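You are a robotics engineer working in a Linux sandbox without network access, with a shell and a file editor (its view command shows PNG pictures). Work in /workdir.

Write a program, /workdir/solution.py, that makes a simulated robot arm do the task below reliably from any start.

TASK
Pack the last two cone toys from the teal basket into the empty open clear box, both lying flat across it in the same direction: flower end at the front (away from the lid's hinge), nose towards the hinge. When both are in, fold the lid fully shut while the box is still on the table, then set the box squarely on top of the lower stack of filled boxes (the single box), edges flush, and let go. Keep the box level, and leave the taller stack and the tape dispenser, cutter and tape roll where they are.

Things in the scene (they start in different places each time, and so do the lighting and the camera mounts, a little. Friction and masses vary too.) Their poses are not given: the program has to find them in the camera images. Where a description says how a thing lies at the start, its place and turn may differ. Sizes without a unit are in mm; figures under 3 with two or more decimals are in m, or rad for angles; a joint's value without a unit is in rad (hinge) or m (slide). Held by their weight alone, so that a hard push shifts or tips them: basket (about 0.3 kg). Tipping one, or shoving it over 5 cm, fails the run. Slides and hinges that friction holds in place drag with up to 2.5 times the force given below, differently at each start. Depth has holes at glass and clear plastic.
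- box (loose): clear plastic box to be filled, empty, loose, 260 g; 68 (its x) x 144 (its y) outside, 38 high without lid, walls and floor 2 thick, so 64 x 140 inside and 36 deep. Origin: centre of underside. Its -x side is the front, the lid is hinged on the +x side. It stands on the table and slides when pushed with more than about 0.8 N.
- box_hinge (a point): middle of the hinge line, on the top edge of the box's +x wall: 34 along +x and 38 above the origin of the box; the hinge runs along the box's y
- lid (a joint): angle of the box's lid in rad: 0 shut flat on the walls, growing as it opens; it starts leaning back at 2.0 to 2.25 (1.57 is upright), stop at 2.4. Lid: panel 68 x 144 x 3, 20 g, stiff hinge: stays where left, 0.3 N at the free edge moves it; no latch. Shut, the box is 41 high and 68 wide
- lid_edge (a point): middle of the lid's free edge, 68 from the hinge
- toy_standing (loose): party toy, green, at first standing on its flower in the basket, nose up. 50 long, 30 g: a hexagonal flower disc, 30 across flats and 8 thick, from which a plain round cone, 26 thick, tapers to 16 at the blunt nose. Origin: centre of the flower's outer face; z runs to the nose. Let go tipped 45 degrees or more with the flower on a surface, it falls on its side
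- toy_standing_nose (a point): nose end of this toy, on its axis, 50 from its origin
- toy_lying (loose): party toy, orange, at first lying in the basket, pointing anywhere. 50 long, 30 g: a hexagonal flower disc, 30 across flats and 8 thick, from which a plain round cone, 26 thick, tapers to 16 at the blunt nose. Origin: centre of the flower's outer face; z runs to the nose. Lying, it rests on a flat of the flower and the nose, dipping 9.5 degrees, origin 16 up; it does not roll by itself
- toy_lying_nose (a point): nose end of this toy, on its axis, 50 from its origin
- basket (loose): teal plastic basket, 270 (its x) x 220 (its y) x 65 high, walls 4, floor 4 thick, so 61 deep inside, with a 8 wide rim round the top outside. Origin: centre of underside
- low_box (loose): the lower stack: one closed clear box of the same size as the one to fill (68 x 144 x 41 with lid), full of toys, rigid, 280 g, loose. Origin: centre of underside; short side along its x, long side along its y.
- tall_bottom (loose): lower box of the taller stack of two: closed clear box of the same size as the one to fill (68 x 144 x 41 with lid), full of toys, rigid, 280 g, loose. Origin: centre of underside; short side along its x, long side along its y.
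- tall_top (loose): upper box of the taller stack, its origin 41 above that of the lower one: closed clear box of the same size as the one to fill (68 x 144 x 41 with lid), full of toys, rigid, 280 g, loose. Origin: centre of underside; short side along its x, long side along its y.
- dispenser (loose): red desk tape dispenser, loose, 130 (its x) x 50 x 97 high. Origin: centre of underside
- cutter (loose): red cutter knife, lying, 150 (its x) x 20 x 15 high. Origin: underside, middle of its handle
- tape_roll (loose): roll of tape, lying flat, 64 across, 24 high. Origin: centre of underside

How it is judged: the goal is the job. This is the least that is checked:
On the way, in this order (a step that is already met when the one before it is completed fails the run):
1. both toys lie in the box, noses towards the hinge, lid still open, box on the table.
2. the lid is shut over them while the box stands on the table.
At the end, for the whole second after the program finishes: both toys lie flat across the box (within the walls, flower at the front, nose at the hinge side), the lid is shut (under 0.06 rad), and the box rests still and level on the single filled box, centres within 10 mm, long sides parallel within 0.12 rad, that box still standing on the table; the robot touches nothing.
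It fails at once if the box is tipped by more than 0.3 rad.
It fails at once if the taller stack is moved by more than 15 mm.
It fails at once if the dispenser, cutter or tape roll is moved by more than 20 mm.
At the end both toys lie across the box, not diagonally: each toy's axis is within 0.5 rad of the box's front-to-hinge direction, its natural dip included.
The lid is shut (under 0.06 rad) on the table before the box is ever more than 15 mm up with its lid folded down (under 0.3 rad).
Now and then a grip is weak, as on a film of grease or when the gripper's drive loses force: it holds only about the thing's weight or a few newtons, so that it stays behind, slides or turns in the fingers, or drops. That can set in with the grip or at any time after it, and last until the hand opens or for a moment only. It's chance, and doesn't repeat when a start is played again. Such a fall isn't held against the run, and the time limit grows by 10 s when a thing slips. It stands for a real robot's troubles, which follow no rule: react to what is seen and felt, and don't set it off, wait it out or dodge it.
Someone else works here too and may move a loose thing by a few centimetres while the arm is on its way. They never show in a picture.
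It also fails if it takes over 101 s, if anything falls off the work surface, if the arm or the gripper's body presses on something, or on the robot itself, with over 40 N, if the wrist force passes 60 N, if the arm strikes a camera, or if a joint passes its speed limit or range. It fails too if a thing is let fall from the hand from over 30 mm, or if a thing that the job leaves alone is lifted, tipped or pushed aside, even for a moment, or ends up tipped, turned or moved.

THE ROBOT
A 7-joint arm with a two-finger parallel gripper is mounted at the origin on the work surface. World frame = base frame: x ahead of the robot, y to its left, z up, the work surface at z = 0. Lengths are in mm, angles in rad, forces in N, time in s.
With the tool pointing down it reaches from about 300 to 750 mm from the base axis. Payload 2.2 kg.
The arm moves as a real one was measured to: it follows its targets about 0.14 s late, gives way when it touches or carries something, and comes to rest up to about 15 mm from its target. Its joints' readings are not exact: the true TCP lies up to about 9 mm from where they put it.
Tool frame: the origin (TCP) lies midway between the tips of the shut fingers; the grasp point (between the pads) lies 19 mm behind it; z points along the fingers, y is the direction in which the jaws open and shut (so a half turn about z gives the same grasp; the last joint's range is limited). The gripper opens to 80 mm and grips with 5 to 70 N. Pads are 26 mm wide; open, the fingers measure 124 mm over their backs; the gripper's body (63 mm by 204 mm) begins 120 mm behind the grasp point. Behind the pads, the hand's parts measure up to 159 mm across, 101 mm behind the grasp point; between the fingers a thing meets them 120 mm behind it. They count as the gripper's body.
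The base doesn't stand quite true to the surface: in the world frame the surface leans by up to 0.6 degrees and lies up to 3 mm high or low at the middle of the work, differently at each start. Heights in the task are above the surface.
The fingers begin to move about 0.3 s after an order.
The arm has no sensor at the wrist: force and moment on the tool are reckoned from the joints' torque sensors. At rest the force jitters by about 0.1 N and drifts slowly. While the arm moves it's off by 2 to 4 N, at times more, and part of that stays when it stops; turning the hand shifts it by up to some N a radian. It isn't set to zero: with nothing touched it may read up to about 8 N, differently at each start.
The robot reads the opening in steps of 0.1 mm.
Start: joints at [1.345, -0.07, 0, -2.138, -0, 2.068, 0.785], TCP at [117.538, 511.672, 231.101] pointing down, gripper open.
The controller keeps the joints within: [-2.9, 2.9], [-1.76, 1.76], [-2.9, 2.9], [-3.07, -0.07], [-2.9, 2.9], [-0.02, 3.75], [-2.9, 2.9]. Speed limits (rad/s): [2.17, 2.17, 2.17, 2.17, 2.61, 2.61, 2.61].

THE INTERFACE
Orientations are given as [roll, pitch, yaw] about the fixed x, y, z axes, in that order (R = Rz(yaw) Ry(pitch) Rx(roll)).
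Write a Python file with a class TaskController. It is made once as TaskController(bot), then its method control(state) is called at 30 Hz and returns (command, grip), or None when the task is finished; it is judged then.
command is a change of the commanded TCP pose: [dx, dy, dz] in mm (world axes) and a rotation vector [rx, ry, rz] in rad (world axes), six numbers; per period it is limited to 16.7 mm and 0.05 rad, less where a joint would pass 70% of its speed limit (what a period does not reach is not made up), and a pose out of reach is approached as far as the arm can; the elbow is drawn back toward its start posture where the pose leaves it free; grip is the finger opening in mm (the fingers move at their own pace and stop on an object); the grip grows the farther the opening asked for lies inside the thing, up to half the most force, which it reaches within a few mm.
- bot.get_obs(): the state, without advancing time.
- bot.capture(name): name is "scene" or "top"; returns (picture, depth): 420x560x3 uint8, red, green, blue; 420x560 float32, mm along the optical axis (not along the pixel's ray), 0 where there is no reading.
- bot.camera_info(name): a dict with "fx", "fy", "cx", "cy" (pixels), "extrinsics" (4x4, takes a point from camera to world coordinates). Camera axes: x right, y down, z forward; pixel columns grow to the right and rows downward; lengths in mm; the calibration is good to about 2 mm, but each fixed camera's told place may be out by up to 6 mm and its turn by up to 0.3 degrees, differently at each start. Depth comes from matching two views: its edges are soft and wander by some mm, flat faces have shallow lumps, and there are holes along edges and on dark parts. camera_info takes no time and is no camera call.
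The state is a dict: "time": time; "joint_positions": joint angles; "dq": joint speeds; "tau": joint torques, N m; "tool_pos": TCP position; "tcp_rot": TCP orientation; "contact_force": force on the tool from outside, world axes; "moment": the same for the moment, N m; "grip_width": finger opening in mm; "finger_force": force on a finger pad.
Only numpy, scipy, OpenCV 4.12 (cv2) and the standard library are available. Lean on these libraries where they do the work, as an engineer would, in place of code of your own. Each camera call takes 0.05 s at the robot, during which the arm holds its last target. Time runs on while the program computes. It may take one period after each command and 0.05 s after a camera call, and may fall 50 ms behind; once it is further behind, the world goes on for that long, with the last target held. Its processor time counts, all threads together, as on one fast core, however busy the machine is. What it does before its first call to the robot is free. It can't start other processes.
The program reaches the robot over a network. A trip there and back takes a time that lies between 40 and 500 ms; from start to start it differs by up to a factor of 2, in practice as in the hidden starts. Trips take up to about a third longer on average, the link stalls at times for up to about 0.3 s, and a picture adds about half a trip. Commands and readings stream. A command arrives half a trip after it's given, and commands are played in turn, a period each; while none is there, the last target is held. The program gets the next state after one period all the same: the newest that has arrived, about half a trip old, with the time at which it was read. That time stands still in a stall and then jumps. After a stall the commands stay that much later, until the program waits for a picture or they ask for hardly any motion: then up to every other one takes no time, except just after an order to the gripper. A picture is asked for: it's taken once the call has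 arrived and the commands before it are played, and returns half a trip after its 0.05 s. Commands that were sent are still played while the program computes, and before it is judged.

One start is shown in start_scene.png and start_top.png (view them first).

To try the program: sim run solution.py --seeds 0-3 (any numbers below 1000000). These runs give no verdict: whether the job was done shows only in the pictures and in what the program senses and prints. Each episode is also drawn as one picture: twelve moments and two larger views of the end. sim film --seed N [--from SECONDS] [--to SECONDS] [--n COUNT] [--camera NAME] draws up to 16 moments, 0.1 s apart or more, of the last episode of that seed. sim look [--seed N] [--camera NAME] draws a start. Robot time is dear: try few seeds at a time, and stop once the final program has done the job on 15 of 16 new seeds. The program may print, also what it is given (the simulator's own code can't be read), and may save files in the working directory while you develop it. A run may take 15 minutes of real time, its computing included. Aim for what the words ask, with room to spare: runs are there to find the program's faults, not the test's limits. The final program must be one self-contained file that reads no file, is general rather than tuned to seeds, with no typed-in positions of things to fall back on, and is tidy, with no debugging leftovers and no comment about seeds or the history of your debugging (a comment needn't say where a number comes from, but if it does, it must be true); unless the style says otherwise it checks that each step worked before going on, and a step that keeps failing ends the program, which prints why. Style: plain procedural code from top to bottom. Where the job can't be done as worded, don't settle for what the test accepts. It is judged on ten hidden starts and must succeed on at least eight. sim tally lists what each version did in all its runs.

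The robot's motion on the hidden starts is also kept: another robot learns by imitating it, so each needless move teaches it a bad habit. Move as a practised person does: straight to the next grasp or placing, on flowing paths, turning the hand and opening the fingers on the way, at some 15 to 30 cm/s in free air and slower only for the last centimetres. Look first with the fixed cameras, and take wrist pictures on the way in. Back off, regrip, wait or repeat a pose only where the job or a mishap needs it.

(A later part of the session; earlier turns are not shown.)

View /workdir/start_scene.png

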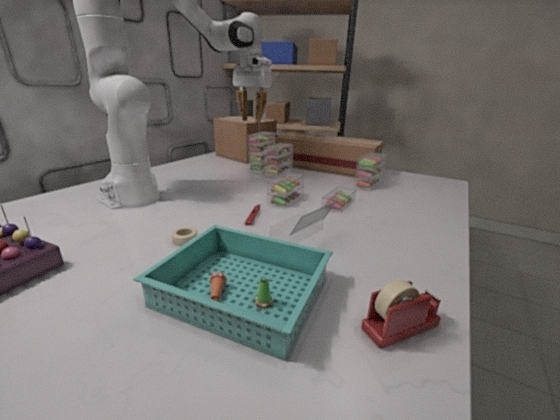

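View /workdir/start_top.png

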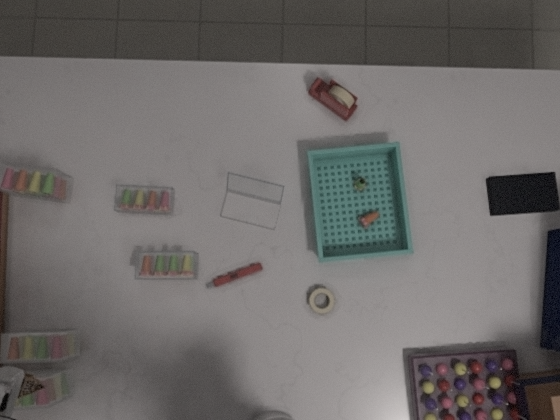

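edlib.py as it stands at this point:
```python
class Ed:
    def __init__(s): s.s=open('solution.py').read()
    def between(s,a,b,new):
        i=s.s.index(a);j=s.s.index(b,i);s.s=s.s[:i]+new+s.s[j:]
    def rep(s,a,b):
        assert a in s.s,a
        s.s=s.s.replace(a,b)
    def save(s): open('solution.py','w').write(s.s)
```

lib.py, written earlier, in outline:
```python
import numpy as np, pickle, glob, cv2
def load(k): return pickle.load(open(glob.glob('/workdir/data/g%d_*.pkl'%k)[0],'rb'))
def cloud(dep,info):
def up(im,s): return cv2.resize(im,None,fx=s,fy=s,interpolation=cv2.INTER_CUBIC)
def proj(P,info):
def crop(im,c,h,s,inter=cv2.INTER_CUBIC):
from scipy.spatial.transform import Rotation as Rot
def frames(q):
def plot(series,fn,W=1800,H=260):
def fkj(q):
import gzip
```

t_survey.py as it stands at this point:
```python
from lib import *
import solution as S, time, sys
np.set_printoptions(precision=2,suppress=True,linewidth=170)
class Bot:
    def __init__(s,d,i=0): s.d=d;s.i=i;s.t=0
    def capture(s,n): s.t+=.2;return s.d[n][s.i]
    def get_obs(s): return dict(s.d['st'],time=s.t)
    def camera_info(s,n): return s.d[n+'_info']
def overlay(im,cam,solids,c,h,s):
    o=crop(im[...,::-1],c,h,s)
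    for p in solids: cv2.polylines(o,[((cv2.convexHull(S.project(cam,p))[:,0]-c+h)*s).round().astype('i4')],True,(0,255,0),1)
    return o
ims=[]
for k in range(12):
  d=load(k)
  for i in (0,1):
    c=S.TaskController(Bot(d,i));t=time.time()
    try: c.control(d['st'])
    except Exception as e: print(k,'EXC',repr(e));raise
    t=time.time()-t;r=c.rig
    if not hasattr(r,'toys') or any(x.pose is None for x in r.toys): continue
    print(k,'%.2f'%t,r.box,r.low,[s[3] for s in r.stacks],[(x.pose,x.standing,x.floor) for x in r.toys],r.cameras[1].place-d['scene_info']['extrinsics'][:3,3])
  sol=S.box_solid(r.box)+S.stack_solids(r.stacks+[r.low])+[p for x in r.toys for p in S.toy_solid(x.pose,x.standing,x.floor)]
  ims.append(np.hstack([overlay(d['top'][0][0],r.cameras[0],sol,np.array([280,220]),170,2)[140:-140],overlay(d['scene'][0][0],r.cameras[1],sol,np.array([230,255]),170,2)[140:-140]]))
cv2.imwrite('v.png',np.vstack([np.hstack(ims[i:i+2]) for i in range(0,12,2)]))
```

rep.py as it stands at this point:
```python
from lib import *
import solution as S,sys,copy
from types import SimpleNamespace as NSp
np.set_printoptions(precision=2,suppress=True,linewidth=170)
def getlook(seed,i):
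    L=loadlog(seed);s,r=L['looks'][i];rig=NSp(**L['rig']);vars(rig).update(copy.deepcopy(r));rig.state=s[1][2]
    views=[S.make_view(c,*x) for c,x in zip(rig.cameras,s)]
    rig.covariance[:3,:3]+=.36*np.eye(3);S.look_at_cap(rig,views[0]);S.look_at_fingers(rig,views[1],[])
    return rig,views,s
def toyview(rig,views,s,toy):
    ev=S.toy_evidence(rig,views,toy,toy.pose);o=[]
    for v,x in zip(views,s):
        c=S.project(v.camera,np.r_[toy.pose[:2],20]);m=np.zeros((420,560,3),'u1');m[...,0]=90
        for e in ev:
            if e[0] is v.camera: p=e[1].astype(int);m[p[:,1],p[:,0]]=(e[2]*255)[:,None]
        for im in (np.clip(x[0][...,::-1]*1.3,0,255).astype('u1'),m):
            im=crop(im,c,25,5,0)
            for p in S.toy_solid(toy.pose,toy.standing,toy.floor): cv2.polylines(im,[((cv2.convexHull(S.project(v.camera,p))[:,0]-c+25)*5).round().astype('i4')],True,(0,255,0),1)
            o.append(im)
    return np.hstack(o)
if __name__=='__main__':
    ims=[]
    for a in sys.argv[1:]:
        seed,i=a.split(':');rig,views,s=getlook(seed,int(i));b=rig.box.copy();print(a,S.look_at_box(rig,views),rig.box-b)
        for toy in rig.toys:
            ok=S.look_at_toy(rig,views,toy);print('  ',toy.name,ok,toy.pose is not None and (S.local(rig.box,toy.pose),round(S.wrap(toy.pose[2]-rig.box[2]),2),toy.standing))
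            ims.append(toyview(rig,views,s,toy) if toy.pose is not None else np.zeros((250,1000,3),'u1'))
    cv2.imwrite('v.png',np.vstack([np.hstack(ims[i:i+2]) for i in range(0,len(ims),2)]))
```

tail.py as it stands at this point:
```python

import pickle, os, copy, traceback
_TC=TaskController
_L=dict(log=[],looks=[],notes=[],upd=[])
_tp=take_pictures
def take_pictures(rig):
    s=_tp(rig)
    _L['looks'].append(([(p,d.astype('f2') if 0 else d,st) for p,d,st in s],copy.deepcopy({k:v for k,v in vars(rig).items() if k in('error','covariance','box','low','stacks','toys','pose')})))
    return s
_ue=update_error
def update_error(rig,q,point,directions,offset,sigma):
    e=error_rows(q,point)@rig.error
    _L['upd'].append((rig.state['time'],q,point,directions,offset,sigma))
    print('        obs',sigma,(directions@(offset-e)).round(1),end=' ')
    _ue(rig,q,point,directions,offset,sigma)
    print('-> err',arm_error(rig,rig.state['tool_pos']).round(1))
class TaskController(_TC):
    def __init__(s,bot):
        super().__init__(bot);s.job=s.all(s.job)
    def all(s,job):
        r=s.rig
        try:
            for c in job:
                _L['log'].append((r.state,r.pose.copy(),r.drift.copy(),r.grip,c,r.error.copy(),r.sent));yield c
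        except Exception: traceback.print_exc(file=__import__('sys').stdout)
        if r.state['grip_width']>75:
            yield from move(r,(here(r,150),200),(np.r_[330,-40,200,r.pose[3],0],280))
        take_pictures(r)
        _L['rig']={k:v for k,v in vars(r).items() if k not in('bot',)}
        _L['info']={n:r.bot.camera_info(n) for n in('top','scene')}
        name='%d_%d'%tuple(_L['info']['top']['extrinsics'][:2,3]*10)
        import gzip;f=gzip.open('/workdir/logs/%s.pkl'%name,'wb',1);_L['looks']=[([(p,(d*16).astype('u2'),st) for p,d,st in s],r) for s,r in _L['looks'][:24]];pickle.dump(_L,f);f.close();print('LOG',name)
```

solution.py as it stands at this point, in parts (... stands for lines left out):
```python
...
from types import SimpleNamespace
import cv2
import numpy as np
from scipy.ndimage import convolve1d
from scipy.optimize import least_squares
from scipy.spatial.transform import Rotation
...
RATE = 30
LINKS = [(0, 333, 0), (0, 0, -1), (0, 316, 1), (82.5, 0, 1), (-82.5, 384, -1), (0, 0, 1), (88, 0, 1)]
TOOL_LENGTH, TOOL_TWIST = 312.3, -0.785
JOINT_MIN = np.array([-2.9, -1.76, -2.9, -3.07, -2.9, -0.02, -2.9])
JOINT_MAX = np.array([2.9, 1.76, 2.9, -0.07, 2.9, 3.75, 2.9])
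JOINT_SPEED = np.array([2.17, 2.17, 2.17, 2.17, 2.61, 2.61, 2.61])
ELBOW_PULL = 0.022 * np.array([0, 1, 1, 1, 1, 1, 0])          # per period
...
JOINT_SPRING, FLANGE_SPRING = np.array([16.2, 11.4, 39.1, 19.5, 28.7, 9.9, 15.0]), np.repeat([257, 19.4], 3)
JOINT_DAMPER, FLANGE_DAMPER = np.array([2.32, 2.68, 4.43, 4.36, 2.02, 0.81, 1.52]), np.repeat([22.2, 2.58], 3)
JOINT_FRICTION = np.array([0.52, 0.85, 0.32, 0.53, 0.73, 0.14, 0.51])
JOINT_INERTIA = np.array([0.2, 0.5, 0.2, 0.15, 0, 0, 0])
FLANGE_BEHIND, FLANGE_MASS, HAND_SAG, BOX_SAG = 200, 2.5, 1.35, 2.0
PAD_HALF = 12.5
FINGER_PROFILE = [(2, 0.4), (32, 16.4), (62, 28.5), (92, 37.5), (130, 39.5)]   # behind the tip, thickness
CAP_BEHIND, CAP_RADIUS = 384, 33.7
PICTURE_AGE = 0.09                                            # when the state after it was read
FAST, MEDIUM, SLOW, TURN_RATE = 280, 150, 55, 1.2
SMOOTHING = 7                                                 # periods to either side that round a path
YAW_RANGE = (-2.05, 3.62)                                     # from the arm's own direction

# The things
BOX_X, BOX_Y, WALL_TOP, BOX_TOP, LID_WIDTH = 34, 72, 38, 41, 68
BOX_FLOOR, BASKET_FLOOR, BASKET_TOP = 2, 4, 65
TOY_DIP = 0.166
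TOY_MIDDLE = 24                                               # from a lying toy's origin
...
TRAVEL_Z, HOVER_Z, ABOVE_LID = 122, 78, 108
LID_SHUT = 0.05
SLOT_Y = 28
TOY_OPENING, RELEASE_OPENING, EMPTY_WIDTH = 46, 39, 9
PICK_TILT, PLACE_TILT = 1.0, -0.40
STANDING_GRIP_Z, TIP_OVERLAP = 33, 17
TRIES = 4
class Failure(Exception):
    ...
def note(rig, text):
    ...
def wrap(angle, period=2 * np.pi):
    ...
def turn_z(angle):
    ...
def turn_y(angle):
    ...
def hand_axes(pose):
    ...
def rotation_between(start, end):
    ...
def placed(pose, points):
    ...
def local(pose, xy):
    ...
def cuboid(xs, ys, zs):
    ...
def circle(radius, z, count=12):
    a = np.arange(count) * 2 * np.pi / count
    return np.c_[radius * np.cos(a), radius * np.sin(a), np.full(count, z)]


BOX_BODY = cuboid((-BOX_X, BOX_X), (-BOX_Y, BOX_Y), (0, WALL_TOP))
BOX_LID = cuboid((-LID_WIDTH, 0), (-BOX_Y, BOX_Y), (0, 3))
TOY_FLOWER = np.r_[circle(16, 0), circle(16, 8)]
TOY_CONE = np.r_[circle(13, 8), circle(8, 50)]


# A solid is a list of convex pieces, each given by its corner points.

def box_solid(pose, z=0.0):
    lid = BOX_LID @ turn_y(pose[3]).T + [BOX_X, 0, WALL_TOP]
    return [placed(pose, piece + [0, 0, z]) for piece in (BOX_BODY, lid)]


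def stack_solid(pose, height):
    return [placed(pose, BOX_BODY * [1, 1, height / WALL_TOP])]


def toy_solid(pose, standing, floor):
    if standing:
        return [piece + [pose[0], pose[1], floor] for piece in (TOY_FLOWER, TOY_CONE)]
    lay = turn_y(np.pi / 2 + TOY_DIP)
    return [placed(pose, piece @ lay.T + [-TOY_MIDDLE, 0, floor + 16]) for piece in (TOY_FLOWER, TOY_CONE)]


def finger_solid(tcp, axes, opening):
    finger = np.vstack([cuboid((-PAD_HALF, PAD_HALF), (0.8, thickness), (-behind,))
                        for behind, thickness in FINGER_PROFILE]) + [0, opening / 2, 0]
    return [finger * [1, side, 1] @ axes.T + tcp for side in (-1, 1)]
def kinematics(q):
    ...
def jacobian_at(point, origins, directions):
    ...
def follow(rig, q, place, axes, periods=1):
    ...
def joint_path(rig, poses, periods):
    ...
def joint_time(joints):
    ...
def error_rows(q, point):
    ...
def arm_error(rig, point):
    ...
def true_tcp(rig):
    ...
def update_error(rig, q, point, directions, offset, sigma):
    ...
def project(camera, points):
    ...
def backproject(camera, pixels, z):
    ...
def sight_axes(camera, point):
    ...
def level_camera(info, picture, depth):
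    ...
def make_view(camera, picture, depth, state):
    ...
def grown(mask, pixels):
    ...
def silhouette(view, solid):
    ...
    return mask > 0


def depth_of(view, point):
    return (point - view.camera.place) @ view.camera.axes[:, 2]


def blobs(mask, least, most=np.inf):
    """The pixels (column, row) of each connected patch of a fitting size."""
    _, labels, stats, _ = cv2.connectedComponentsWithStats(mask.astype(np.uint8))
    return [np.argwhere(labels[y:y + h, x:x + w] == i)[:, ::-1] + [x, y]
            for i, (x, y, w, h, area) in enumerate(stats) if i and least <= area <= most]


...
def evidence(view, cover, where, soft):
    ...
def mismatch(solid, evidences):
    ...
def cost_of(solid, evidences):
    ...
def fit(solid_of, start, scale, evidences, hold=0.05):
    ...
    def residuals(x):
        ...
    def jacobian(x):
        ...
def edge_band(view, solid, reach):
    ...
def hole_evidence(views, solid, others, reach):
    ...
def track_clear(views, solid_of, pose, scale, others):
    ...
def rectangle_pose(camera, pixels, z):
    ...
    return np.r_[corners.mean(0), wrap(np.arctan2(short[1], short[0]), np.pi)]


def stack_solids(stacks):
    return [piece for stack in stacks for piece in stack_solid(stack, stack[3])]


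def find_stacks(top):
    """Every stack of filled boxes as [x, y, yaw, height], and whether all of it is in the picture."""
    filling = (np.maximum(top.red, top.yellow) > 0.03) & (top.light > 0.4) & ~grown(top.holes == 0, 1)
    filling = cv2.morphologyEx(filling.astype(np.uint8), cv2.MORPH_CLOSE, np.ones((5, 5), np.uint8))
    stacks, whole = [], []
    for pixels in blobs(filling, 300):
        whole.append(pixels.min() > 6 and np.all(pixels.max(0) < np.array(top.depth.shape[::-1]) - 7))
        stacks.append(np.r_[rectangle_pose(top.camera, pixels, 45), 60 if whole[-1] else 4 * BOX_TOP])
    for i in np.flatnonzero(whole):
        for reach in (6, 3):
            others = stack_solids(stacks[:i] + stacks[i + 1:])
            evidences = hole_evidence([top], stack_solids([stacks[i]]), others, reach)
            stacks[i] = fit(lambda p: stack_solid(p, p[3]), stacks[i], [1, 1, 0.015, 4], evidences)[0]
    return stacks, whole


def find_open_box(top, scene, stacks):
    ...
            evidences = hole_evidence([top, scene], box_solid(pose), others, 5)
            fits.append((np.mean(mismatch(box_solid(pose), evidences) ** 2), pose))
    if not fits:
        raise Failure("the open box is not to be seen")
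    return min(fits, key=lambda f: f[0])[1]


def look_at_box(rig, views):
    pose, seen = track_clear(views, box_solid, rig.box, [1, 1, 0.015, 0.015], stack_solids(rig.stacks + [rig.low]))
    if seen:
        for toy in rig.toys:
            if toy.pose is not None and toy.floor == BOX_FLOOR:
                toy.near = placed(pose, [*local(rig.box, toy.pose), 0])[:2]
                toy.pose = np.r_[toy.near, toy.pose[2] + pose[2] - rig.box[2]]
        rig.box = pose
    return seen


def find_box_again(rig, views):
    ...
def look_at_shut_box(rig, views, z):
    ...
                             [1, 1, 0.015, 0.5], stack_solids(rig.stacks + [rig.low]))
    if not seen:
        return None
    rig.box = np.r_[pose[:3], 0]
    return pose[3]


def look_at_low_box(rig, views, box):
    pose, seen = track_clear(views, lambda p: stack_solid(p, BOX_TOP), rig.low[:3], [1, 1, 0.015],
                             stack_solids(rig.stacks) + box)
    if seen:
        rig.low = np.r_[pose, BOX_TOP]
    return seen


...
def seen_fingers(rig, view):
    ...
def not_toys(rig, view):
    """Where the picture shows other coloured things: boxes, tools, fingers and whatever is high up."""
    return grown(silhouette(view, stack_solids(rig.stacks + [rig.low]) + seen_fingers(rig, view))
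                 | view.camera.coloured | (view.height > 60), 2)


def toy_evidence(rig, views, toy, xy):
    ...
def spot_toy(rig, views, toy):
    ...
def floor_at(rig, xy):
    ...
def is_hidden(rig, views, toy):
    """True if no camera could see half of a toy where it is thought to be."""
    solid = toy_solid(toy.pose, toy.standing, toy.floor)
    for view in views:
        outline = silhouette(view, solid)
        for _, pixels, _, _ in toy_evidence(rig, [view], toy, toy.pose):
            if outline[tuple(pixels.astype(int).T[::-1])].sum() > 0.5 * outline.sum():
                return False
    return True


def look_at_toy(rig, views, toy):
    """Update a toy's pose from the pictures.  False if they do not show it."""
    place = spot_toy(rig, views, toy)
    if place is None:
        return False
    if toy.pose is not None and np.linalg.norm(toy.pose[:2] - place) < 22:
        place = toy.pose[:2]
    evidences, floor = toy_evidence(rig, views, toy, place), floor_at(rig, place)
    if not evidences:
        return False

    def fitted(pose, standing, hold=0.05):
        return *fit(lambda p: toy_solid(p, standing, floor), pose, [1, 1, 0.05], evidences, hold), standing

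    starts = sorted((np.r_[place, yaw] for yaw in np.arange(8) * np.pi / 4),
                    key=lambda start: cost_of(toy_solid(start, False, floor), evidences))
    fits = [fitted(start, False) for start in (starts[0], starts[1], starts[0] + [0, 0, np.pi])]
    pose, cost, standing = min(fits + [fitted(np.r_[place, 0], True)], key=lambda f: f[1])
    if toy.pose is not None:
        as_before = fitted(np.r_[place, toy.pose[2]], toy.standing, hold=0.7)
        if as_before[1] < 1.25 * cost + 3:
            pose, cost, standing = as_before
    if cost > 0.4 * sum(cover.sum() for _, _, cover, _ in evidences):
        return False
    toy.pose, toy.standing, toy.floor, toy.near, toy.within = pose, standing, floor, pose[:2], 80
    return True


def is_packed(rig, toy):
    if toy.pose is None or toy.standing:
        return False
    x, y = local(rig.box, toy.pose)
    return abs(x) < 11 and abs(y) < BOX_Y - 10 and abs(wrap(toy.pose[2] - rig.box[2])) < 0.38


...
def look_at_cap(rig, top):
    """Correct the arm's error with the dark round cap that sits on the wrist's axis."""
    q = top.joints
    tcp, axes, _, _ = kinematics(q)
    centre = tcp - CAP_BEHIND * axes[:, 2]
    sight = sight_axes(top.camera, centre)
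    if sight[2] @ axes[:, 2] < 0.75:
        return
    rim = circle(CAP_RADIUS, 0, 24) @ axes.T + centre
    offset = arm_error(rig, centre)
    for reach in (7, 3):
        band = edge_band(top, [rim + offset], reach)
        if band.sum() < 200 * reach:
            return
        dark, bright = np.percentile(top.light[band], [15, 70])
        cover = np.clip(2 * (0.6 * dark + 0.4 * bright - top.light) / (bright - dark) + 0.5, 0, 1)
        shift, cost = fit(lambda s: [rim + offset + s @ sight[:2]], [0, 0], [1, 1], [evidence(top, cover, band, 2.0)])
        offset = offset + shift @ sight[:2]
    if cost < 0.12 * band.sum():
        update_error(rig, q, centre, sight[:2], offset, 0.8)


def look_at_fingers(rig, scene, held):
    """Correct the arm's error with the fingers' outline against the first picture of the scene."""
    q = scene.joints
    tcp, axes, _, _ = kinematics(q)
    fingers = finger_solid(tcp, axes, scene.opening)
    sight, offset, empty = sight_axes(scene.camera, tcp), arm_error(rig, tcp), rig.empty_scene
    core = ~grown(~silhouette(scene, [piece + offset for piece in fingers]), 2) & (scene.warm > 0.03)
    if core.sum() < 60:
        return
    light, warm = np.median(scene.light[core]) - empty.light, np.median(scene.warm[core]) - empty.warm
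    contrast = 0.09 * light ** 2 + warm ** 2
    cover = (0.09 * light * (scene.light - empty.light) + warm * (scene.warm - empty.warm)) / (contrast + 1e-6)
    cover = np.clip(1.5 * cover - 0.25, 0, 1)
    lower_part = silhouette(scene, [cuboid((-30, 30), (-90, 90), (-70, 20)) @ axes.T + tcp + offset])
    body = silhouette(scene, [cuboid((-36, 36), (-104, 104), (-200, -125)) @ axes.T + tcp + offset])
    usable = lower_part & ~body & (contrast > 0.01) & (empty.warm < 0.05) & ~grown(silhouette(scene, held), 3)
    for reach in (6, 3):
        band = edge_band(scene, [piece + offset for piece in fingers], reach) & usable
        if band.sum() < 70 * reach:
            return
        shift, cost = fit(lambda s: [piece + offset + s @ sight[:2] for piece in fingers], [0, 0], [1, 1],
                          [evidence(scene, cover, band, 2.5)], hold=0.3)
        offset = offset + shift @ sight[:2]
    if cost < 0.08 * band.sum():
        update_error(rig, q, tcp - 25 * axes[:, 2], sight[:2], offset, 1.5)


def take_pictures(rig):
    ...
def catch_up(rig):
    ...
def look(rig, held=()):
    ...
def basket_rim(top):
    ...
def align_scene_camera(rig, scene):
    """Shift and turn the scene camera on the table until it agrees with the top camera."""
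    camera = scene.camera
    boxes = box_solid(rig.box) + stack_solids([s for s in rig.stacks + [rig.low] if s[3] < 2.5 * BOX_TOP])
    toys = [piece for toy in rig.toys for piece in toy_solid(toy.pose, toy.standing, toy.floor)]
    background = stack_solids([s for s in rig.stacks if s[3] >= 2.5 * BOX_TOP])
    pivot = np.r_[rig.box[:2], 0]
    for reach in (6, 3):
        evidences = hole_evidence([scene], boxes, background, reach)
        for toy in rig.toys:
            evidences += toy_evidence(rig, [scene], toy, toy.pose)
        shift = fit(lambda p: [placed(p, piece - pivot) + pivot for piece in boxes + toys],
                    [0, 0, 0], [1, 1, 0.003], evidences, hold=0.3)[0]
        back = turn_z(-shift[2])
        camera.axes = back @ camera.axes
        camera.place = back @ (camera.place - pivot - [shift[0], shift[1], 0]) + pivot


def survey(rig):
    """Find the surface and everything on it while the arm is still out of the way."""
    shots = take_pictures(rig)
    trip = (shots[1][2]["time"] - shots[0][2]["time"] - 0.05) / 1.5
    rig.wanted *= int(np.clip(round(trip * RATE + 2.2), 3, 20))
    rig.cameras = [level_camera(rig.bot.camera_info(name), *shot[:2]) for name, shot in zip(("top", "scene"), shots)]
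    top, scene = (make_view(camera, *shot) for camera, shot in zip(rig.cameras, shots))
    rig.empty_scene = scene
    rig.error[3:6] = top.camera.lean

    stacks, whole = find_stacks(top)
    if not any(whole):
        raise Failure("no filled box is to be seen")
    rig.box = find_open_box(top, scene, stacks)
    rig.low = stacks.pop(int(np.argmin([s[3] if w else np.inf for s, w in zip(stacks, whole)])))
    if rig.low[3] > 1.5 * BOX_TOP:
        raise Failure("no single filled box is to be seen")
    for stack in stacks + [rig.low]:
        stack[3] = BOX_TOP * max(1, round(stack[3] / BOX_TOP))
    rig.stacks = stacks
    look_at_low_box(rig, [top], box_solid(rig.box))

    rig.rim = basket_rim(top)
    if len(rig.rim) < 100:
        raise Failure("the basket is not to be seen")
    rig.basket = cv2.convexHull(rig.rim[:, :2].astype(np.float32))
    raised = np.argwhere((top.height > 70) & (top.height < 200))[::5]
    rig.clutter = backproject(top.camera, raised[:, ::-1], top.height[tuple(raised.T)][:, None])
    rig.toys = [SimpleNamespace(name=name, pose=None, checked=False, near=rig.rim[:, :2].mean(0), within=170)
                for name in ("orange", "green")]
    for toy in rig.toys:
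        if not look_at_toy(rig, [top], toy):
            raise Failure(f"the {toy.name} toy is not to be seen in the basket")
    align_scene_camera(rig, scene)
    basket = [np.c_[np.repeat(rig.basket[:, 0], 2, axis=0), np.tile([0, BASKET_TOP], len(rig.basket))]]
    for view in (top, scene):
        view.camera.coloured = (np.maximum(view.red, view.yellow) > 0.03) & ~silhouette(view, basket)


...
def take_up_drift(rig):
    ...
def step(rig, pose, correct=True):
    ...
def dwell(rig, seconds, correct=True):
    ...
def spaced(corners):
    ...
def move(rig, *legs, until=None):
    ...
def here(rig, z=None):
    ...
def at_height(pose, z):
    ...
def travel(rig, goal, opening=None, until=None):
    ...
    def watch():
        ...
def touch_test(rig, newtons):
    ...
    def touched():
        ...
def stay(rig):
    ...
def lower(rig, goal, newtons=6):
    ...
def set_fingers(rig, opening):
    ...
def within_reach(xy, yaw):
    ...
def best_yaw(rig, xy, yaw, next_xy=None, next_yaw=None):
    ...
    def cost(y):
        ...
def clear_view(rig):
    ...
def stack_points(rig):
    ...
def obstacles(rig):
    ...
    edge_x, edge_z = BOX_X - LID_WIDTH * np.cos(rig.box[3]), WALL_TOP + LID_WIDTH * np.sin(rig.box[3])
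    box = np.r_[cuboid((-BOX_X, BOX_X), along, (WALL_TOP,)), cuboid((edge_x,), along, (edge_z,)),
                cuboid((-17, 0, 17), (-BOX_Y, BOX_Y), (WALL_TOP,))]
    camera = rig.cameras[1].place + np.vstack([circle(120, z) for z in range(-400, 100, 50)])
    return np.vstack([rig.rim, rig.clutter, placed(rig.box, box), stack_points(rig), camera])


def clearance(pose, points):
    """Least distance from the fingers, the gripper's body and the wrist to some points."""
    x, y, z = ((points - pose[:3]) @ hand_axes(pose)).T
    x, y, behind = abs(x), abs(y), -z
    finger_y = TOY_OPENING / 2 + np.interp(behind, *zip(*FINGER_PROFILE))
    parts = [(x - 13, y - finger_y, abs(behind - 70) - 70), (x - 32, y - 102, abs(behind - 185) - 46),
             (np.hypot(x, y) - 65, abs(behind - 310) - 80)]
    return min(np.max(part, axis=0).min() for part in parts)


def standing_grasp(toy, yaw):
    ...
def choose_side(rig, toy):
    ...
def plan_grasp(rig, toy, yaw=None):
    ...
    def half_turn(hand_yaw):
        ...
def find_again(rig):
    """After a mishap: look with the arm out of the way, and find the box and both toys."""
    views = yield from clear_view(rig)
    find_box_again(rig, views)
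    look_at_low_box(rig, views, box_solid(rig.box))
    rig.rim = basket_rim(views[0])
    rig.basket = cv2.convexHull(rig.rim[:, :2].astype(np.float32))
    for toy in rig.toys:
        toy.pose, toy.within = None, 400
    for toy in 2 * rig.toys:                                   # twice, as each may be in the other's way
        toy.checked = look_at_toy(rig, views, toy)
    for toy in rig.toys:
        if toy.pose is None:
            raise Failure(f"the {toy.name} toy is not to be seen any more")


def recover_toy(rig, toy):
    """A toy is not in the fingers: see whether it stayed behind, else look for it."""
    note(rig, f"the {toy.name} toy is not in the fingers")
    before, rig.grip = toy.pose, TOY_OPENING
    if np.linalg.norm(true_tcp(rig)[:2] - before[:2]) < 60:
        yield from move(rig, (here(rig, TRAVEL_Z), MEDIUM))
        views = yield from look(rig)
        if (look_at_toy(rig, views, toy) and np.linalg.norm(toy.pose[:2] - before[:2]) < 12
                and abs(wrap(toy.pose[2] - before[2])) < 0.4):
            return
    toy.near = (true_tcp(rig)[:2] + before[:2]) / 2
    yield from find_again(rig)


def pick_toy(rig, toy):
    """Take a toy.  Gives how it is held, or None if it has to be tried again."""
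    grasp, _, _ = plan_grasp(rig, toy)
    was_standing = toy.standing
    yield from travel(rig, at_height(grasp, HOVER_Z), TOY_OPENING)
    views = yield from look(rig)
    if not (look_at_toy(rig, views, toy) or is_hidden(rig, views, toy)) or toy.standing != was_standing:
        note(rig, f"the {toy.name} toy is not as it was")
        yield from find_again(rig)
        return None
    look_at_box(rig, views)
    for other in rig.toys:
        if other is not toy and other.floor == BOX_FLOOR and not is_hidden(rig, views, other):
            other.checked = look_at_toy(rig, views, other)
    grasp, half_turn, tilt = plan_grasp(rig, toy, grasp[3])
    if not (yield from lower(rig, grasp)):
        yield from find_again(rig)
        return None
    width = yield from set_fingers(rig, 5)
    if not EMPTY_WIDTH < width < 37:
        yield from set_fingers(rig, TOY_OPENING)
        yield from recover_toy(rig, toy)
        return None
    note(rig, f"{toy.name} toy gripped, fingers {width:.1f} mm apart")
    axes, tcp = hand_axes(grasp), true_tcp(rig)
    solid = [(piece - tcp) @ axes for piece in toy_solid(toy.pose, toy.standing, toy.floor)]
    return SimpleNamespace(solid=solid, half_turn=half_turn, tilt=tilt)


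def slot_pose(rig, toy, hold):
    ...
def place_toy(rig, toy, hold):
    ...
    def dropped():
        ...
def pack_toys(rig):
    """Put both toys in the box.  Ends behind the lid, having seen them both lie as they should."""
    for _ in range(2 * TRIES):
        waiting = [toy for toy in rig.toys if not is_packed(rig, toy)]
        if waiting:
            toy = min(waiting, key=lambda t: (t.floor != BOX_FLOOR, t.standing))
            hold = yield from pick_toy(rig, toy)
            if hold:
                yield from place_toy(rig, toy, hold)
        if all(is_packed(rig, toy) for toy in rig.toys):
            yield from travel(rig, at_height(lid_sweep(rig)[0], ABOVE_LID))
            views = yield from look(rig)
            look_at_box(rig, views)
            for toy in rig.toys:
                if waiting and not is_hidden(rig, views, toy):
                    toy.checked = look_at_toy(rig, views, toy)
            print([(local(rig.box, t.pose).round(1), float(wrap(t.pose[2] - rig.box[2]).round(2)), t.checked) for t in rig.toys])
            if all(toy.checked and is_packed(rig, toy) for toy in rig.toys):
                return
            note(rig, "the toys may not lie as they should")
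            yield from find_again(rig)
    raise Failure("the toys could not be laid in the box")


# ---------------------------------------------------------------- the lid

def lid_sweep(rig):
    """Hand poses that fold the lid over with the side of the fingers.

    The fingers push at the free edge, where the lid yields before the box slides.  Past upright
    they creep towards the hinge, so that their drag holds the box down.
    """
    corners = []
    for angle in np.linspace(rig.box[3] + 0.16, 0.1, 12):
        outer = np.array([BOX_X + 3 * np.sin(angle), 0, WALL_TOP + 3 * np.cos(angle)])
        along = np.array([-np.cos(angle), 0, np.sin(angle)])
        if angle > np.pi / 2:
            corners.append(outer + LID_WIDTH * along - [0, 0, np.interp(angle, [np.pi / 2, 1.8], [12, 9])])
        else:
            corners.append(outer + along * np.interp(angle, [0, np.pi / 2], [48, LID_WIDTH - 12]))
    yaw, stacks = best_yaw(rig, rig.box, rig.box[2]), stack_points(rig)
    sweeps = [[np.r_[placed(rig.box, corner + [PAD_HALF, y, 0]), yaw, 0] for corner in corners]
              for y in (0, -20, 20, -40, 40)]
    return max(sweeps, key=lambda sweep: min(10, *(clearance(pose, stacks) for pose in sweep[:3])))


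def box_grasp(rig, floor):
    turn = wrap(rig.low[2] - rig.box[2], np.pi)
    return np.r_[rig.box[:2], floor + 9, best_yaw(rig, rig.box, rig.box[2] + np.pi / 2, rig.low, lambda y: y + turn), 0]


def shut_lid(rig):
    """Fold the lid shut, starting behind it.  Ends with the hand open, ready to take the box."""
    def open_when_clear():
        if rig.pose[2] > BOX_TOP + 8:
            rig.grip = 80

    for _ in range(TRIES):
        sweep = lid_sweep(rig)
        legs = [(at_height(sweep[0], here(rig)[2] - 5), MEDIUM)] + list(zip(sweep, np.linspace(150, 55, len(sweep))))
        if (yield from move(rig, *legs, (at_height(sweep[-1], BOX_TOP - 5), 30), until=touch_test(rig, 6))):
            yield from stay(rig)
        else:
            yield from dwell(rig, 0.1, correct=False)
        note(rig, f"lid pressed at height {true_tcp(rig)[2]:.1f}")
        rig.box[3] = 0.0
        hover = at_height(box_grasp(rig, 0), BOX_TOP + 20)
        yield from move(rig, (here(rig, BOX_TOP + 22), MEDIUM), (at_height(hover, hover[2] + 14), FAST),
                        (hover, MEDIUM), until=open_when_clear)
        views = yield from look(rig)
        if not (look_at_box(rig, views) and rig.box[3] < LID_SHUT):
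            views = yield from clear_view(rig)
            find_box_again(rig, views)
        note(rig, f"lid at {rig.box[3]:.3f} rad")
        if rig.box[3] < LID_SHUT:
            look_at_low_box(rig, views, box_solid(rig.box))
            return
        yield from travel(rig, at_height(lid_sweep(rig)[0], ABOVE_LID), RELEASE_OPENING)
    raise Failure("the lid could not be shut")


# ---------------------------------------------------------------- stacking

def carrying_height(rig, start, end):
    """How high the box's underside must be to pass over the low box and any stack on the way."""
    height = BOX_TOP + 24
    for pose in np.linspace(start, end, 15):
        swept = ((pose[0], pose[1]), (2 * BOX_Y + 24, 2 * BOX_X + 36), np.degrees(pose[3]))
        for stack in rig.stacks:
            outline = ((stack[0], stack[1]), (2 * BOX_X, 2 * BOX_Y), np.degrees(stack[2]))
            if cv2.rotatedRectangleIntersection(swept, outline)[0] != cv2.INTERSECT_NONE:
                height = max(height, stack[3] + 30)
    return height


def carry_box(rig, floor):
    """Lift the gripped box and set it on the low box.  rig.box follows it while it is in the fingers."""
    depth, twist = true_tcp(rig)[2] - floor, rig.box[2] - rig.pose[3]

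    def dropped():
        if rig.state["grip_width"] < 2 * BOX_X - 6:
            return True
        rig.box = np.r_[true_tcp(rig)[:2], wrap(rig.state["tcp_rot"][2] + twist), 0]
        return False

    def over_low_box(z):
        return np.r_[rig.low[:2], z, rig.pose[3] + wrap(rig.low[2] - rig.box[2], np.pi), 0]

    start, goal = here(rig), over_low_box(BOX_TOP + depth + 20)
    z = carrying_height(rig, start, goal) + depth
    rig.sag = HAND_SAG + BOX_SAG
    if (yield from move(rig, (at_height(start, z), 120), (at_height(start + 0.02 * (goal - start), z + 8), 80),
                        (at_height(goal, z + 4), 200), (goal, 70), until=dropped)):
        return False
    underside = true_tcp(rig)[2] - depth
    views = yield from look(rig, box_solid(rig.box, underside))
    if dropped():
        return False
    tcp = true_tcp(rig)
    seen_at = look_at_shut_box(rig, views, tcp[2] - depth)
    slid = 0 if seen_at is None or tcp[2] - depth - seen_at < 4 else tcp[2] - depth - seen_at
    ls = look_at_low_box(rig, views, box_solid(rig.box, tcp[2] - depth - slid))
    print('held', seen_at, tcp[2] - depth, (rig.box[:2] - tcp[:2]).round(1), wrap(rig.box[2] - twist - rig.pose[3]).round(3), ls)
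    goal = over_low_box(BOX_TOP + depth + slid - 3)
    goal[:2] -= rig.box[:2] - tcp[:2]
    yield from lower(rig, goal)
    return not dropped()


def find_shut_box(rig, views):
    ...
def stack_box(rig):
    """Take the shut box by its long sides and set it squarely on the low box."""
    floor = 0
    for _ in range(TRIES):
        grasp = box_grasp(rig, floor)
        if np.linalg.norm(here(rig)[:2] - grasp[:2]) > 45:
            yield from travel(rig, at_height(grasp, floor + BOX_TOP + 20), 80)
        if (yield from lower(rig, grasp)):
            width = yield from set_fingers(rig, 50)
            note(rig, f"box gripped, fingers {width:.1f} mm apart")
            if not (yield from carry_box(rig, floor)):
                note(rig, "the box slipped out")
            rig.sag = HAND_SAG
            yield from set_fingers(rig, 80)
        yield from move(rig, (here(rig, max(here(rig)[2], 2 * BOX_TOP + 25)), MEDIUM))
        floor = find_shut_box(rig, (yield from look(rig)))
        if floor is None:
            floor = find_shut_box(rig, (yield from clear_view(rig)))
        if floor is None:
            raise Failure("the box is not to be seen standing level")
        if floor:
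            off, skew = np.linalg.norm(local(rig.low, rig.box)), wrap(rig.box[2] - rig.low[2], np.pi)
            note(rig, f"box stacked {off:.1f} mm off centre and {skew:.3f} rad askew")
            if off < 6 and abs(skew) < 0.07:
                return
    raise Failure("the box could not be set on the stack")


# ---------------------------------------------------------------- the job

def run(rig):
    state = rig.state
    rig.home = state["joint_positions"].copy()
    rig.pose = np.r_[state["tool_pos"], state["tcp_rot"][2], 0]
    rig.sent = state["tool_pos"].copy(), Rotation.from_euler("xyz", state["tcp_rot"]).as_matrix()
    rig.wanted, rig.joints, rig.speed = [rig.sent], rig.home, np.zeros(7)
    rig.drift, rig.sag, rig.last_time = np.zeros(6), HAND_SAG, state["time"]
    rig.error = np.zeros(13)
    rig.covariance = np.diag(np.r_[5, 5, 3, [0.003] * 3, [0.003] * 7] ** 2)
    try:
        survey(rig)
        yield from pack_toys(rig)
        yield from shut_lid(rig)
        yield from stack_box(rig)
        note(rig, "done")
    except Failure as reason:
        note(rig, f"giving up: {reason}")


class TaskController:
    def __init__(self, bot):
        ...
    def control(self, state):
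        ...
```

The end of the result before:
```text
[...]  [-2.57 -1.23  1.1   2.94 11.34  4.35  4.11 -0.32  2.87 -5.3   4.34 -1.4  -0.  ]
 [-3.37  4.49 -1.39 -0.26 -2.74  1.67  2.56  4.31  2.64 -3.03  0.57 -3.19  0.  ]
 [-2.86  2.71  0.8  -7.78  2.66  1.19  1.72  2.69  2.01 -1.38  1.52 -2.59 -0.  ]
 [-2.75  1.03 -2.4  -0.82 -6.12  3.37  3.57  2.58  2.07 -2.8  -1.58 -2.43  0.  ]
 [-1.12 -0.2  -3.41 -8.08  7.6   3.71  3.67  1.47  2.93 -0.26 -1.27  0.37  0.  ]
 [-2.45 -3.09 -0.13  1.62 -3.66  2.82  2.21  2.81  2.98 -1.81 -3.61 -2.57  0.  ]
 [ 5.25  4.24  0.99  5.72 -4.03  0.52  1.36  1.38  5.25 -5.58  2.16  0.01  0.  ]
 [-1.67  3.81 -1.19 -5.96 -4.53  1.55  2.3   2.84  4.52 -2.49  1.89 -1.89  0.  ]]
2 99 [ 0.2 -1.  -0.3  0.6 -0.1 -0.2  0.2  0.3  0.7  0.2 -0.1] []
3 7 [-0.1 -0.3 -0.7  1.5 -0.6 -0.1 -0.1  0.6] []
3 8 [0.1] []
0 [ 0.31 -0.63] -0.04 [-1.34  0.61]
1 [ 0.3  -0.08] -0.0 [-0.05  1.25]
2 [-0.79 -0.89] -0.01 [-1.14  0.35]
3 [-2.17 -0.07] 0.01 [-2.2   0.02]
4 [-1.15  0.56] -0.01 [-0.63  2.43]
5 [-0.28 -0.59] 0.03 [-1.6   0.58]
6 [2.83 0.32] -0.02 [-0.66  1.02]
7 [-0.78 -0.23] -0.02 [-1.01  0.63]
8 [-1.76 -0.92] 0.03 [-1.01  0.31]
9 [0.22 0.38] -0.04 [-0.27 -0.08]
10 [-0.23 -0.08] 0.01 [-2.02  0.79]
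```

```bash
cd /workdir; cat > ed4.py <<'E'
from edlib import *
e=Ed();rep=e.rep;between=e.between
rep("CAP_BEHIND, CAP_RADIUS = 384, 33.7\nPICTURE_AGE = 0.09 ","CAP_BEHIND, CAP_OFF_AXIS, CAP_RADIUS = 381, 2, 33.7\nPICTURE_AGE = 0.1  ")
rep('''    tcp, axes, _, _ = kinematics(q)
    centre = tcp - CAP_BEHIND * axes[:, 2]
''','''    tcp, axes, _, directions = kinematics(q)
    centre = tcp - CAP_BEHIND * axes[:, 2] + CAP_OFF_AXIS * (directions[5] + np.cross(directions[5], axes[:, 2]))
''')
# toys
rep('''def toy_solid(pose, standing, floor):
    if standing:
        return [piece + [pose[0], pose[1], floor] for piece in (TOY_FLOWER, TOY_CONE)]
    lay = turn_y(np.pi / 2 + TOY_DIP)
    return [placed(pose, piece @ lay.T + [-TOY_MIDDLE, 0, floor + 16]) for piece in (TOY_FLOWER, TOY_CONE)]
''','''def toy_solid(pose, standing, floor, flower=TOY_FLOWER):
    if standing:
        return [piece + [pose[0], pose[1], floor] for piece in (flower, TOY_CONE)]
    lay = turn_y(np.pi / 2 + TOY_DIP)
    return [placed(pose, piece @ lay.T + [-TOY_MIDDLE, 0, floor + 16]) for piece in (flower, TOY_CONE)]
''')
rep("TOY_CONE = ","FAINT_FLOWER = np.r_[circle(13.5, 2), circle(13.5, 8)]        # pink beside green blurs to grey\nTOY_CONE = ")
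between("def look_at_toy","def is_packed",'''def stray_pink(views, evidences, flower):
    """The amount of pink that lies away from a green toy's flower: it tells the toy's two ends apart."""
    stray = 0.0
    for view in views:
        for camera, pixels, _, _ in evidences:
            if camera is view.camera:
                pink = np.clip(view.red[indices(pixels)] / 0.03 - 0.3, 0, 1)
                stray += pink @ ~grown(silhouette(view, [flower]), 1)[indices(pixels)]
    return stray


def look_at_toy(rig, views, toy, tolerance=0.4):
    """Update a toy's pose from the pictures.  False if they do not show it well enough."""
    place = spot_toy(rig, views, toy)
    if place is None:
        return False
    if toy.pose is not None and np.linalg.norm(toy.pose[:2] - place) < 22:
        place = toy.pose[:2]
    evidences, floor = toy_evidence(rig, views, toy, place), floor_at(rig, place)
    if not evidences:
        return False
    flower = FAINT_FLOWER if toy.name == "green" else TOY_FLOWER

    def fitted(start, standing, hold=0.05):
        pose, cost = fit(lambda p: toy_solid(p, standing, floor, flower), start, [1, 1, 0.05], evidences, hold)
        if toy.name == "green":
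            cost += stray_pink(views, evidences, toy_solid(pose, standing, floor)[0])
        return pose, cost, standing

    starts = sorted((np.r_[place, yaw] for yaw in np.arange(8) * np.pi / 4),
                    key=lambda start: cost_of(toy_solid(start, False, floor, flower), evidences))
    fits = [fitted(start, False) for start in (starts[0], starts[1], starts[0] + [0, 0, np.pi])]
    pose, cost, standing = min(fits + [fitted(np.r_[place, 0], True)], key=lambda f: f[1])
    if toy.pose is not None:
        as_before = fitted(np.r_[place, toy.pose[2]], toy.standing, hold=0.7)
        if as_before[1] < 1.4 * cost + 5:
            pose, cost, standing = as_before
            unmoved = np.all(abs(pose - toy.pose) < [5, 5, 0.15])
            if unmoved and toy.checked and is_hidden(rig, views[:1], toy):
                pose = toy.pose                                # the earlier look from above was more exact
    if cost > tolerance * sum(cover.sum() for _, _, cover, _ in evidences):
        return False
    toy.pose, toy.standing, toy.floor, toy.near, toy.within = pose, standing, floor, pose[:2], 80
    toy.checked = True
    return True


''')
rep("outline[tuple(pixels.astype(int).T[::-1])]","outline[indices(pixels)]")
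rep("def blobs(",'''def indices(pixels):
    return pixels[:, 1].astype(int), pixels[:, 0].astype(int)


def blobs(''')
rep("toy.checked = look_at_toy(rig, views, toy)\n    for toy in rig.toys:","look_at_toy(rig, views, toy, tolerance=0.9)\n    for toy in rig.toys:")
rep('''    toys = [piece for toy in rig.toys for piece in toy_solid(toy.pose, toy.standing, toy.floor)]''','''    toys = [piece for toy in rig.toys for piece in toy_solid(toy.pose, toy.standing, toy.floor, toy.flower)]''')
rep('''    flower = FAINT_FLOWER if toy.name == "green" else TOY_FLOWER
''','');rep("floor, flower), start","floor, toy.flower), start");rep("floor, flower), evidences))","floor, toy.flower), evidences))")
between("    rig.toys = [SimpleNamespace","    for toy in rig.toys:",'''    rig.toys = [SimpleNamespace(name=name, flower=flower, pose=None, near=rig.rim[:, :2].mean(0), within=170)
                for name, flower in (("orange", TOY_FLOWER), ("green", FAINT_FLOWER))]
''')
# boxes
between("def look_at_box","def look_at_low_box",'''def track_box(rig, views, pose, floor):
    return track_clear(views, lambda p: box_solid(p, floor), pose, [1, 1, 0.015, 0.015], filled_boxes(rig))


def look_at_box(rig, views):
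    """Update the box's pose, and with it that of the toys inside.  False if it is not seen."""
    pose, seen = track_box(rig, views, rig.box, rig.floor)
    if seen:
        for toy in rig.toys:
            if toy.pose is not None and toy.floor == BOX_FLOOR:
                toy.near = placed(pose, [*local(rig.box, toy.pose), 0])[:2]
                toy.pose = np.r_[toy.near, toy.pose[2] + pose[2] - rig.box[2]]
        rig.box = pose
    return seen


def find_box_again(rig, views):
    """Find the box in a clear view: on the table or on the low box, with its lid at any angle."""
    if look_at_box(rig, views):
        return
    floors = (0, BOX_TOP) if np.linalg.norm(rig.box[:2] - rig.low[:2]) < 100 else (0,)
    fits = [(*track_box(rig, views, np.r_[rig.box[:3], lid], floor), floor)
            for floor in floors for lid in (0, 0.5, 1.0, 1.6, 2.1)]
    fits = [(pose, floor) for pose, seen, floor in fits if seen]
    if not fits:
        raise Failure("the box is not to be seen standing level")
    evidences = hole_evidence(views, [piece for f in fits for piece in box_solid(*f)], filled_boxes(rig), 20)
    rig.box, rig.floor = min(fits, key=lambda f: cost_of(box_solid(*f), evidences))


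''')
rep("def find_stacks",'''def filled_boxes(rig):
    return stack_solids(rig.stacks + [rig.low])


def find_stacks''')
rep("silhouette(view, stack_solids(rig.stacks + [rig.low]) + seen","silhouette(view, filled_boxes(rig) + seen")
rep("        rig.low = np.r_[pose, BOX_TOP]\n    return seen\n","        rig.low = np.r_[pose, BOX_TOP]\n    return seen\n")
rep("rig.box = find_open_box(top, scene, stacks)","rig.box, rig.floor = find_open_box(top, scene, stacks), 0")
rep("def clearance(pose, points):","def clearance(pose, points, opening=TOY_OPENING):");rep("finger_y = TOY_OPENING / 2","finger_y = opening / 2")
rep('''    was_standing = toy.standing
    yield from travel(rig, at_height(grasp, HOVER_Z), TOY_OPENING)''','''    was_standing, points = toy.standing, obstacles(rig)
    opening = next((o for o in (TOY_OPENING, 40) if toy.standing or clearance(grasp, points, o) > 0), 34)
    yield from travel(rig, at_height(grasp, HOVER_Z), opening)''')
rep('''        yield from set_fingers(rig, TOY_OPENING)
        yield from recover''','''        yield from set_fingers(rig, max(opening, width + 6))
        yield from recover''')
rep('''    before, rig.grip = toy.pose, TOY_OPENING
''','''    before = toy.pose
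''')
rep('''    solid = [(piece - tcp) @ axes for piece in toy_solid(toy.pose, toy.standing, toy.floor)]
''','''    solid = [(piece - tcp) @ axes for piece in toy_solid(toy.pose, toy.standing, toy.floor)]
''')
rep("    for _ in range(2 * TRIES):\n        waiting","    for _ in range(TRIES):\n        waiting");rep("TRIES = 4","TRIES = 7")
between("# ---------------------------------------------------------------- the lid","def lid_sweep","# ---------------------------------------------------------------- shutting and stacking the box\n\n")
rep("corner + [PAD_HALF, y, 0]","corner + [PAD_HALF, y, rig.floor]")
between("def box_grasp","def carrying_height",'''def box_grasp(rig):
    turn = wrap(rig.low[2] - rig.box[2], np.pi)
    yaw = best_yaw(rig, rig.box, rig.box[2] + np.pi / 2, rig.low, lambda y: y + turn)
    return np.r_[rig.box[:2], rig.floor + 9, yaw, 0]


def fold_lid(rig):
    """Fold the lid over and press it down.  Ends above the box with the hand open, ready to take it."""
    sweep, top = lid_sweep(rig), rig.floor + BOX_TOP
    if np.linalg.norm(here(rig)[:2] - sweep[0][:2]) > 25 or abs(rig.pose[3] - sweep[0][3]) > 0.3:
        yield from travel(rig, at_height(sweep[0], rig.floor + ABOVE_LID), RELEASE_OPENING)
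    legs = [(at_height(sweep[0], here(rig)[2] - 5), MEDIUM), *zip(sweep, np.linspace(MEDIUM, SLOW, len(sweep))),
            (at_height(sweep[-1], top - 5), 30)]
    if (yield from move(rig, *legs, until=touch_test(rig, 6))):
        yield from stay(rig)
    else:
        yield from dwell(rig, 0.1, correct=False)
    rig.box[3], rig.grip = 0.0, 80
    hover = at_height(box_grasp(rig), top + 20)
    yield from move(rig, (here(rig, max(here(rig)[2], top) + 22), MEDIUM), (at_height(hover, top + 32), FAST),
                    (hover, MEDIUM))


''')
between("def carry_box","# ---------------------------------------------------------------- the job",'''def carry_box(rig):
    """Lift the gripped box and set it on the low box.  False if it slips out on the way."""
    depth, twist = true_tcp(rig)[2] - rig.floor, rig.box[2] - rig.pose[3]

    def dropped():
        """As long as the box is in the fingers, this also keeps its pose up to date."""
        if rig.state["grip_width"] < 2 * BOX_X - 6:
            return True
        rig.box = np.r_[true_tcp(rig)[:2], wrap(rig.state["tcp_rot"][2] + twist), 0]
        return False

    def over_low_box(height):
        yaw = rig.pose[3] + wrap(rig.low[2] - rig.pose[3] - np.pi / 2, np.pi)
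        return np.r_[rig.low[:2], BOX_TOP + depth + height, yaw, 0]

    start, hover = here(rig), over_low_box(20)
    z = carrying_height(rig, start, hover) + depth
    if (yield from move(rig, (at_height(start, z), 120), (at_height(start, z + 8), 80),
                        (at_height(hover, z + 4), 200), (hover, 70), until=dropped)):
        return False
    views = yield from look(rig, box_solid(rig.box, true_tcp(rig)[2] - depth))
    if dropped():
        return False

    expected = np.r_[rig.box[:3], true_tcp(rig)[2] - depth]
    held, seen = track_clear(views, lambda p: box_solid([*p[:3], 0], p[3]), expected, [1, 1, 0.015, 0.5],
                             filled_boxes(rig))
    held = held if seen else expected
    look_at_low_box(rig, views, box_solid([*held[:3], 0], held[3]))
    slid = expected[3] - held[3]
    print('held', seen, (held - expected).round(2))
    goal = over_low_box(-3 + (slid if slid > 4 else 0))
    goal[:2] += expected[:2] - held[:2]
    yield from lower(rig, goal)
    return not dropped()


def stack_box(rig):
    """Take the shut box by its long sides, set it on the low box and rise clear of it."""
    grasp = box_grasp(rig)
    if np.linalg.norm(here(rig)[:2] - grasp[:2]) > 45 or abs(rig.pose[3] - grasp[3]) > 0.4:
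        yield from travel(rig, at_height(grasp, rig.floor + BOX_TOP + 20), 80)
        yield from look_at_boxes(rig)
        grasp = box_grasp(rig)
    if (yield from lower(rig, grasp)):
        yield from set_fingers(rig, 50)
        rig.sag = HAND_SAG + BOX_SAG
        if not (yield from carry_box(rig)):
            note(rig, "the box slipped out of the fingers")
        rig.floor = BOX_TOP if np.all(abs(local(rig.low, rig.box)) < [BOX_X, BOX_Y]) else 0
        rig.sag = HAND_SAG
        yield from set_fingers(rig, 80)
    yield from move(rig, (here(rig, max(here(rig)[2], 2 * BOX_TOP + 22)), MEDIUM))


def look_at_boxes(rig):
    """See how the box and the low box stand; if that cannot be seen from here, draw back."""
    views = yield from look(rig)
    if not look_at_box(rig, views):
        note(rig, "the box is not as expected")
        views = yield from clear_view(rig)
        find_box_again(rig, views)
    look_at_low_box(rig, views, box_solid(rig.box, rig.floor))


def shut_and_stack(rig):
    """Shut the lid, then stack the box; look after each step and repeat whichever has not held."""
    for _ in range(TRIES):
        if rig.box[3] > LID_SHUT:
            yield from fold_lid(rig)
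        else:
            yield from stack_box(rig)
        yield from look_at_boxes(rig)
        off, skew = np.linalg.norm(local(rig.low, rig.box)), wrap(rig.box[2] - rig.low[2], np.pi)
        where = f"on the stack, {off:.1f} mm off centre and {skew:.3f} rad askew" if rig.floor else "on the table"
        note(rig, f"box {where}, lid at {rig.box[3]:.3f} rad")
        if rig.floor and rig.box[3] <= LID_SHUT and off < 6 and abs(skew) < 0.07:
            return
    raise Failure("the box could not be shut and set squarely on the stack")


''')
rep("        yield from shut_lid(rig)\n        yield from stack_box(rig)\n","        yield from shut_and_stack(rig)\n")
e.save()
E
python3 ed4.py
python3 - <<'E'
s=open('rep.py').read()
s=s.replace("rig.state=s[1][2]\n","rig.state=s[1][2];rig.floor=r.get('floor',0)\n    for t,f in zip(rig.toys,(S.TOY_FLOWER,S.FAINT_FLOWER)): t.flower=f;t.checked=getattr(t,'checked',False)\n    for c in rig.cameras: c.coloured=getattr(c,'coloured',np.zeros((420,560),bool))\n")
open('rep.py','w').write(s)
from lib import *
import solution as S
q=np.array([.1,.3,0,-2,0,2.3,.7]);tcp,ax,o,d=S.kinematics(q);print(np.cross(d[5],ax[:,2]),frames(q)[5][:3,0])
E
sed -i "s/'toys','pose')/'toys','pose','floor')/" tail.py
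cat > t2.py <<'E'
from rep import *
for seed in range(0,11):
    k=6 if seed==6 else 5
    rig,views,s=getlook(seed,k);S.look_at_box(rig,views);o=[]
    for mode in ('prior','none','flip'):
        t=copy.deepcopy(rig.toys[1]);r=copy.copy(rig);r.toys=[rig.toys[0],t]
        if mode=='none':t.pose=None
        if mode=='flip':t.pose[2]+=np.pi
        ok=S.look_at_toy(r,views,t);o.append((ok,S.local(rig.box,t.pose).round(1).tolist(),round(float(S.wrap(t.pose[2]-rig.box[2])),2),t.standing) if ok else ok)
    print(seed,*o)
E
python3 t2.py; OMP_NUM_THREADS=1 python3 t_survey.py | cut -c1-12,100-400 | sed 's/np.float[0-9]*([0-9.]*),\?//g' | awk 'NR%2'
```

```text
[ 9.95004165e-01  9.98334166e-02 -8.04703008e-17] [ 9.95004165e-01  9.98334166e-02 -6.48721950e-17]
0 (True, [-6.6, 27.7], 0.33, False) (True, [-5.5, 23.0], 1.06, False) (True, [-6.6, 27.7], 0.33, False)
1 False False False
2 (True, [-0.5, 28.9], 0.07, False) (True, [-0.7, 28.8], 0.11, False) (True, [-0.8, 28.8], 0.11, False)
3 (True, [-1.8, 29.1], -0.0, False) (True, [-3.1, 29.5], -0.0, False) (True, [-3.1, 29.5], -0.0, False)
4 (True, [1.4, 33.1], -0.01, False) (True, [1.9, 33.5], -0.02, False) (True, [1.8, 33.5], -0.02, False)
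5 (True, [-2.8, 33.2], 0.02, False) (True, [-5.1, 34.9], 0.14, False) (True, [-4.7, 34.8], 0.13, False)
6 (True, [-2.2, 32.0], -0.06, False) (True, [-2.2, 32.0], -0.06, False) (True, [-2.2, 32.0], -0.06, False)
7 (True, [-1.6, 32.0], 0.0, False) (True, [-3.9, 33.4], 0.07, False) (True, [-3.8, 33.4], 0.07, False)
8 (True, [-0.3, 26.1], -0.08, False) (True, [1.4, 23.8], -0.22, False) (True, [1.3, 23.9], -0.22, False)
9 (True, [-5.0, 31.1], -0.05, False) (True, [-5.0, 31.1], -0.05, False) (True, [-5.0, 31.1], -0.05, False)
10 (True, [-4.8, 39.7], 0.15, False) (True, [-4.1, 37.8], 0.44, False) (True, [-4.8, 39.7], 0.15, False)
0 0.22 [503.2.0),  ] [(array([ 463.56, -217.07,    3.21]), False, 4), (array([ 371.38, -217.82,    0.  ]), True, 4)] [ 6.42  9.08 -3.39]
1 0.25 [577.2.0),  ] [(array([ 627.62, -233.38,   -0.21]), False, 4), (array([ 490.77, -217.14,    0.  ]), True, 4)] [-4.15  1.23 -4.91]
2 0.22 [648.2.0),  ] [(array([ 543.71, -221.39,    4.25]), False, 4), (array([ 437.99, -216.79,    0.  ]), True, 4)] [6.98 0.83 7.56]
3 0.21 [641.4.0),  ] [(array([ 546.5 , -327.49,   -0.04]), False, 4), (array([ 414.66, -320.5 ,    0.  ]), True, 4)] [ 5.05 -4.49  3.53]
4 0.22 [485.4.0),  ] [(array([ 501.41, -180.26,    0.44]), False, 4), (array([ 371.6 , -225.29,    0.  ]), True, 4)] [-13.41  12.59   2.92]
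5 0.23 [519.2.0),  ] [(array([ 586.67, -212.83,    4.94]), False, 4), (array([ 473.29, -202.86,    0.  ]), True, 4)] [10.27 -2.41  3.15]
6 0.18 [555.2.0),  ] [(array([ 443.33, -207.06,    4.73]), False, 4), (array([ 554.19, -183.99,    0.  ]), True, 4)] [-4.13  0.05  5.46]
7 0.21 [508.2.0),  ] [(array([ 432.21, -370.32,    4.72]), False, 4), (array([ 555.63, -348.83,    0.  ]), True, 4)] [-1.73 -6.58  2.96]
8 0.21 [605.2.0),  ] [(array([ 384.8 , -232.17,    2.18]), False, 4), (array([ 516.51, -238.12,    0.  ]), True, 4)] [-6.45 -0.52 -2.48]
9 0.24 [497.2.0),  ] [(array([ 475.63, -366.49,    3.48]), False, 4), (array([ 623.11, -352.89,    0.  ]), True, 4)] [9.87 1.7  1.6 ]
10 0.22 [54082.0),  ] [(array([ 570.23, -314.69,    5.08]), False, 4), (array([ 450.36, -248.58,    0.  ]), True, 4)] [-2.54  1.59  0.94]
11 0.22 [45482.0),  ] [(array([ 547.79, -275.51,   -0.02]), False, 4), (array([ 625.56, -272.17,    0.  ]), True, 4)] [-1.43 -0.71  3.18]
```

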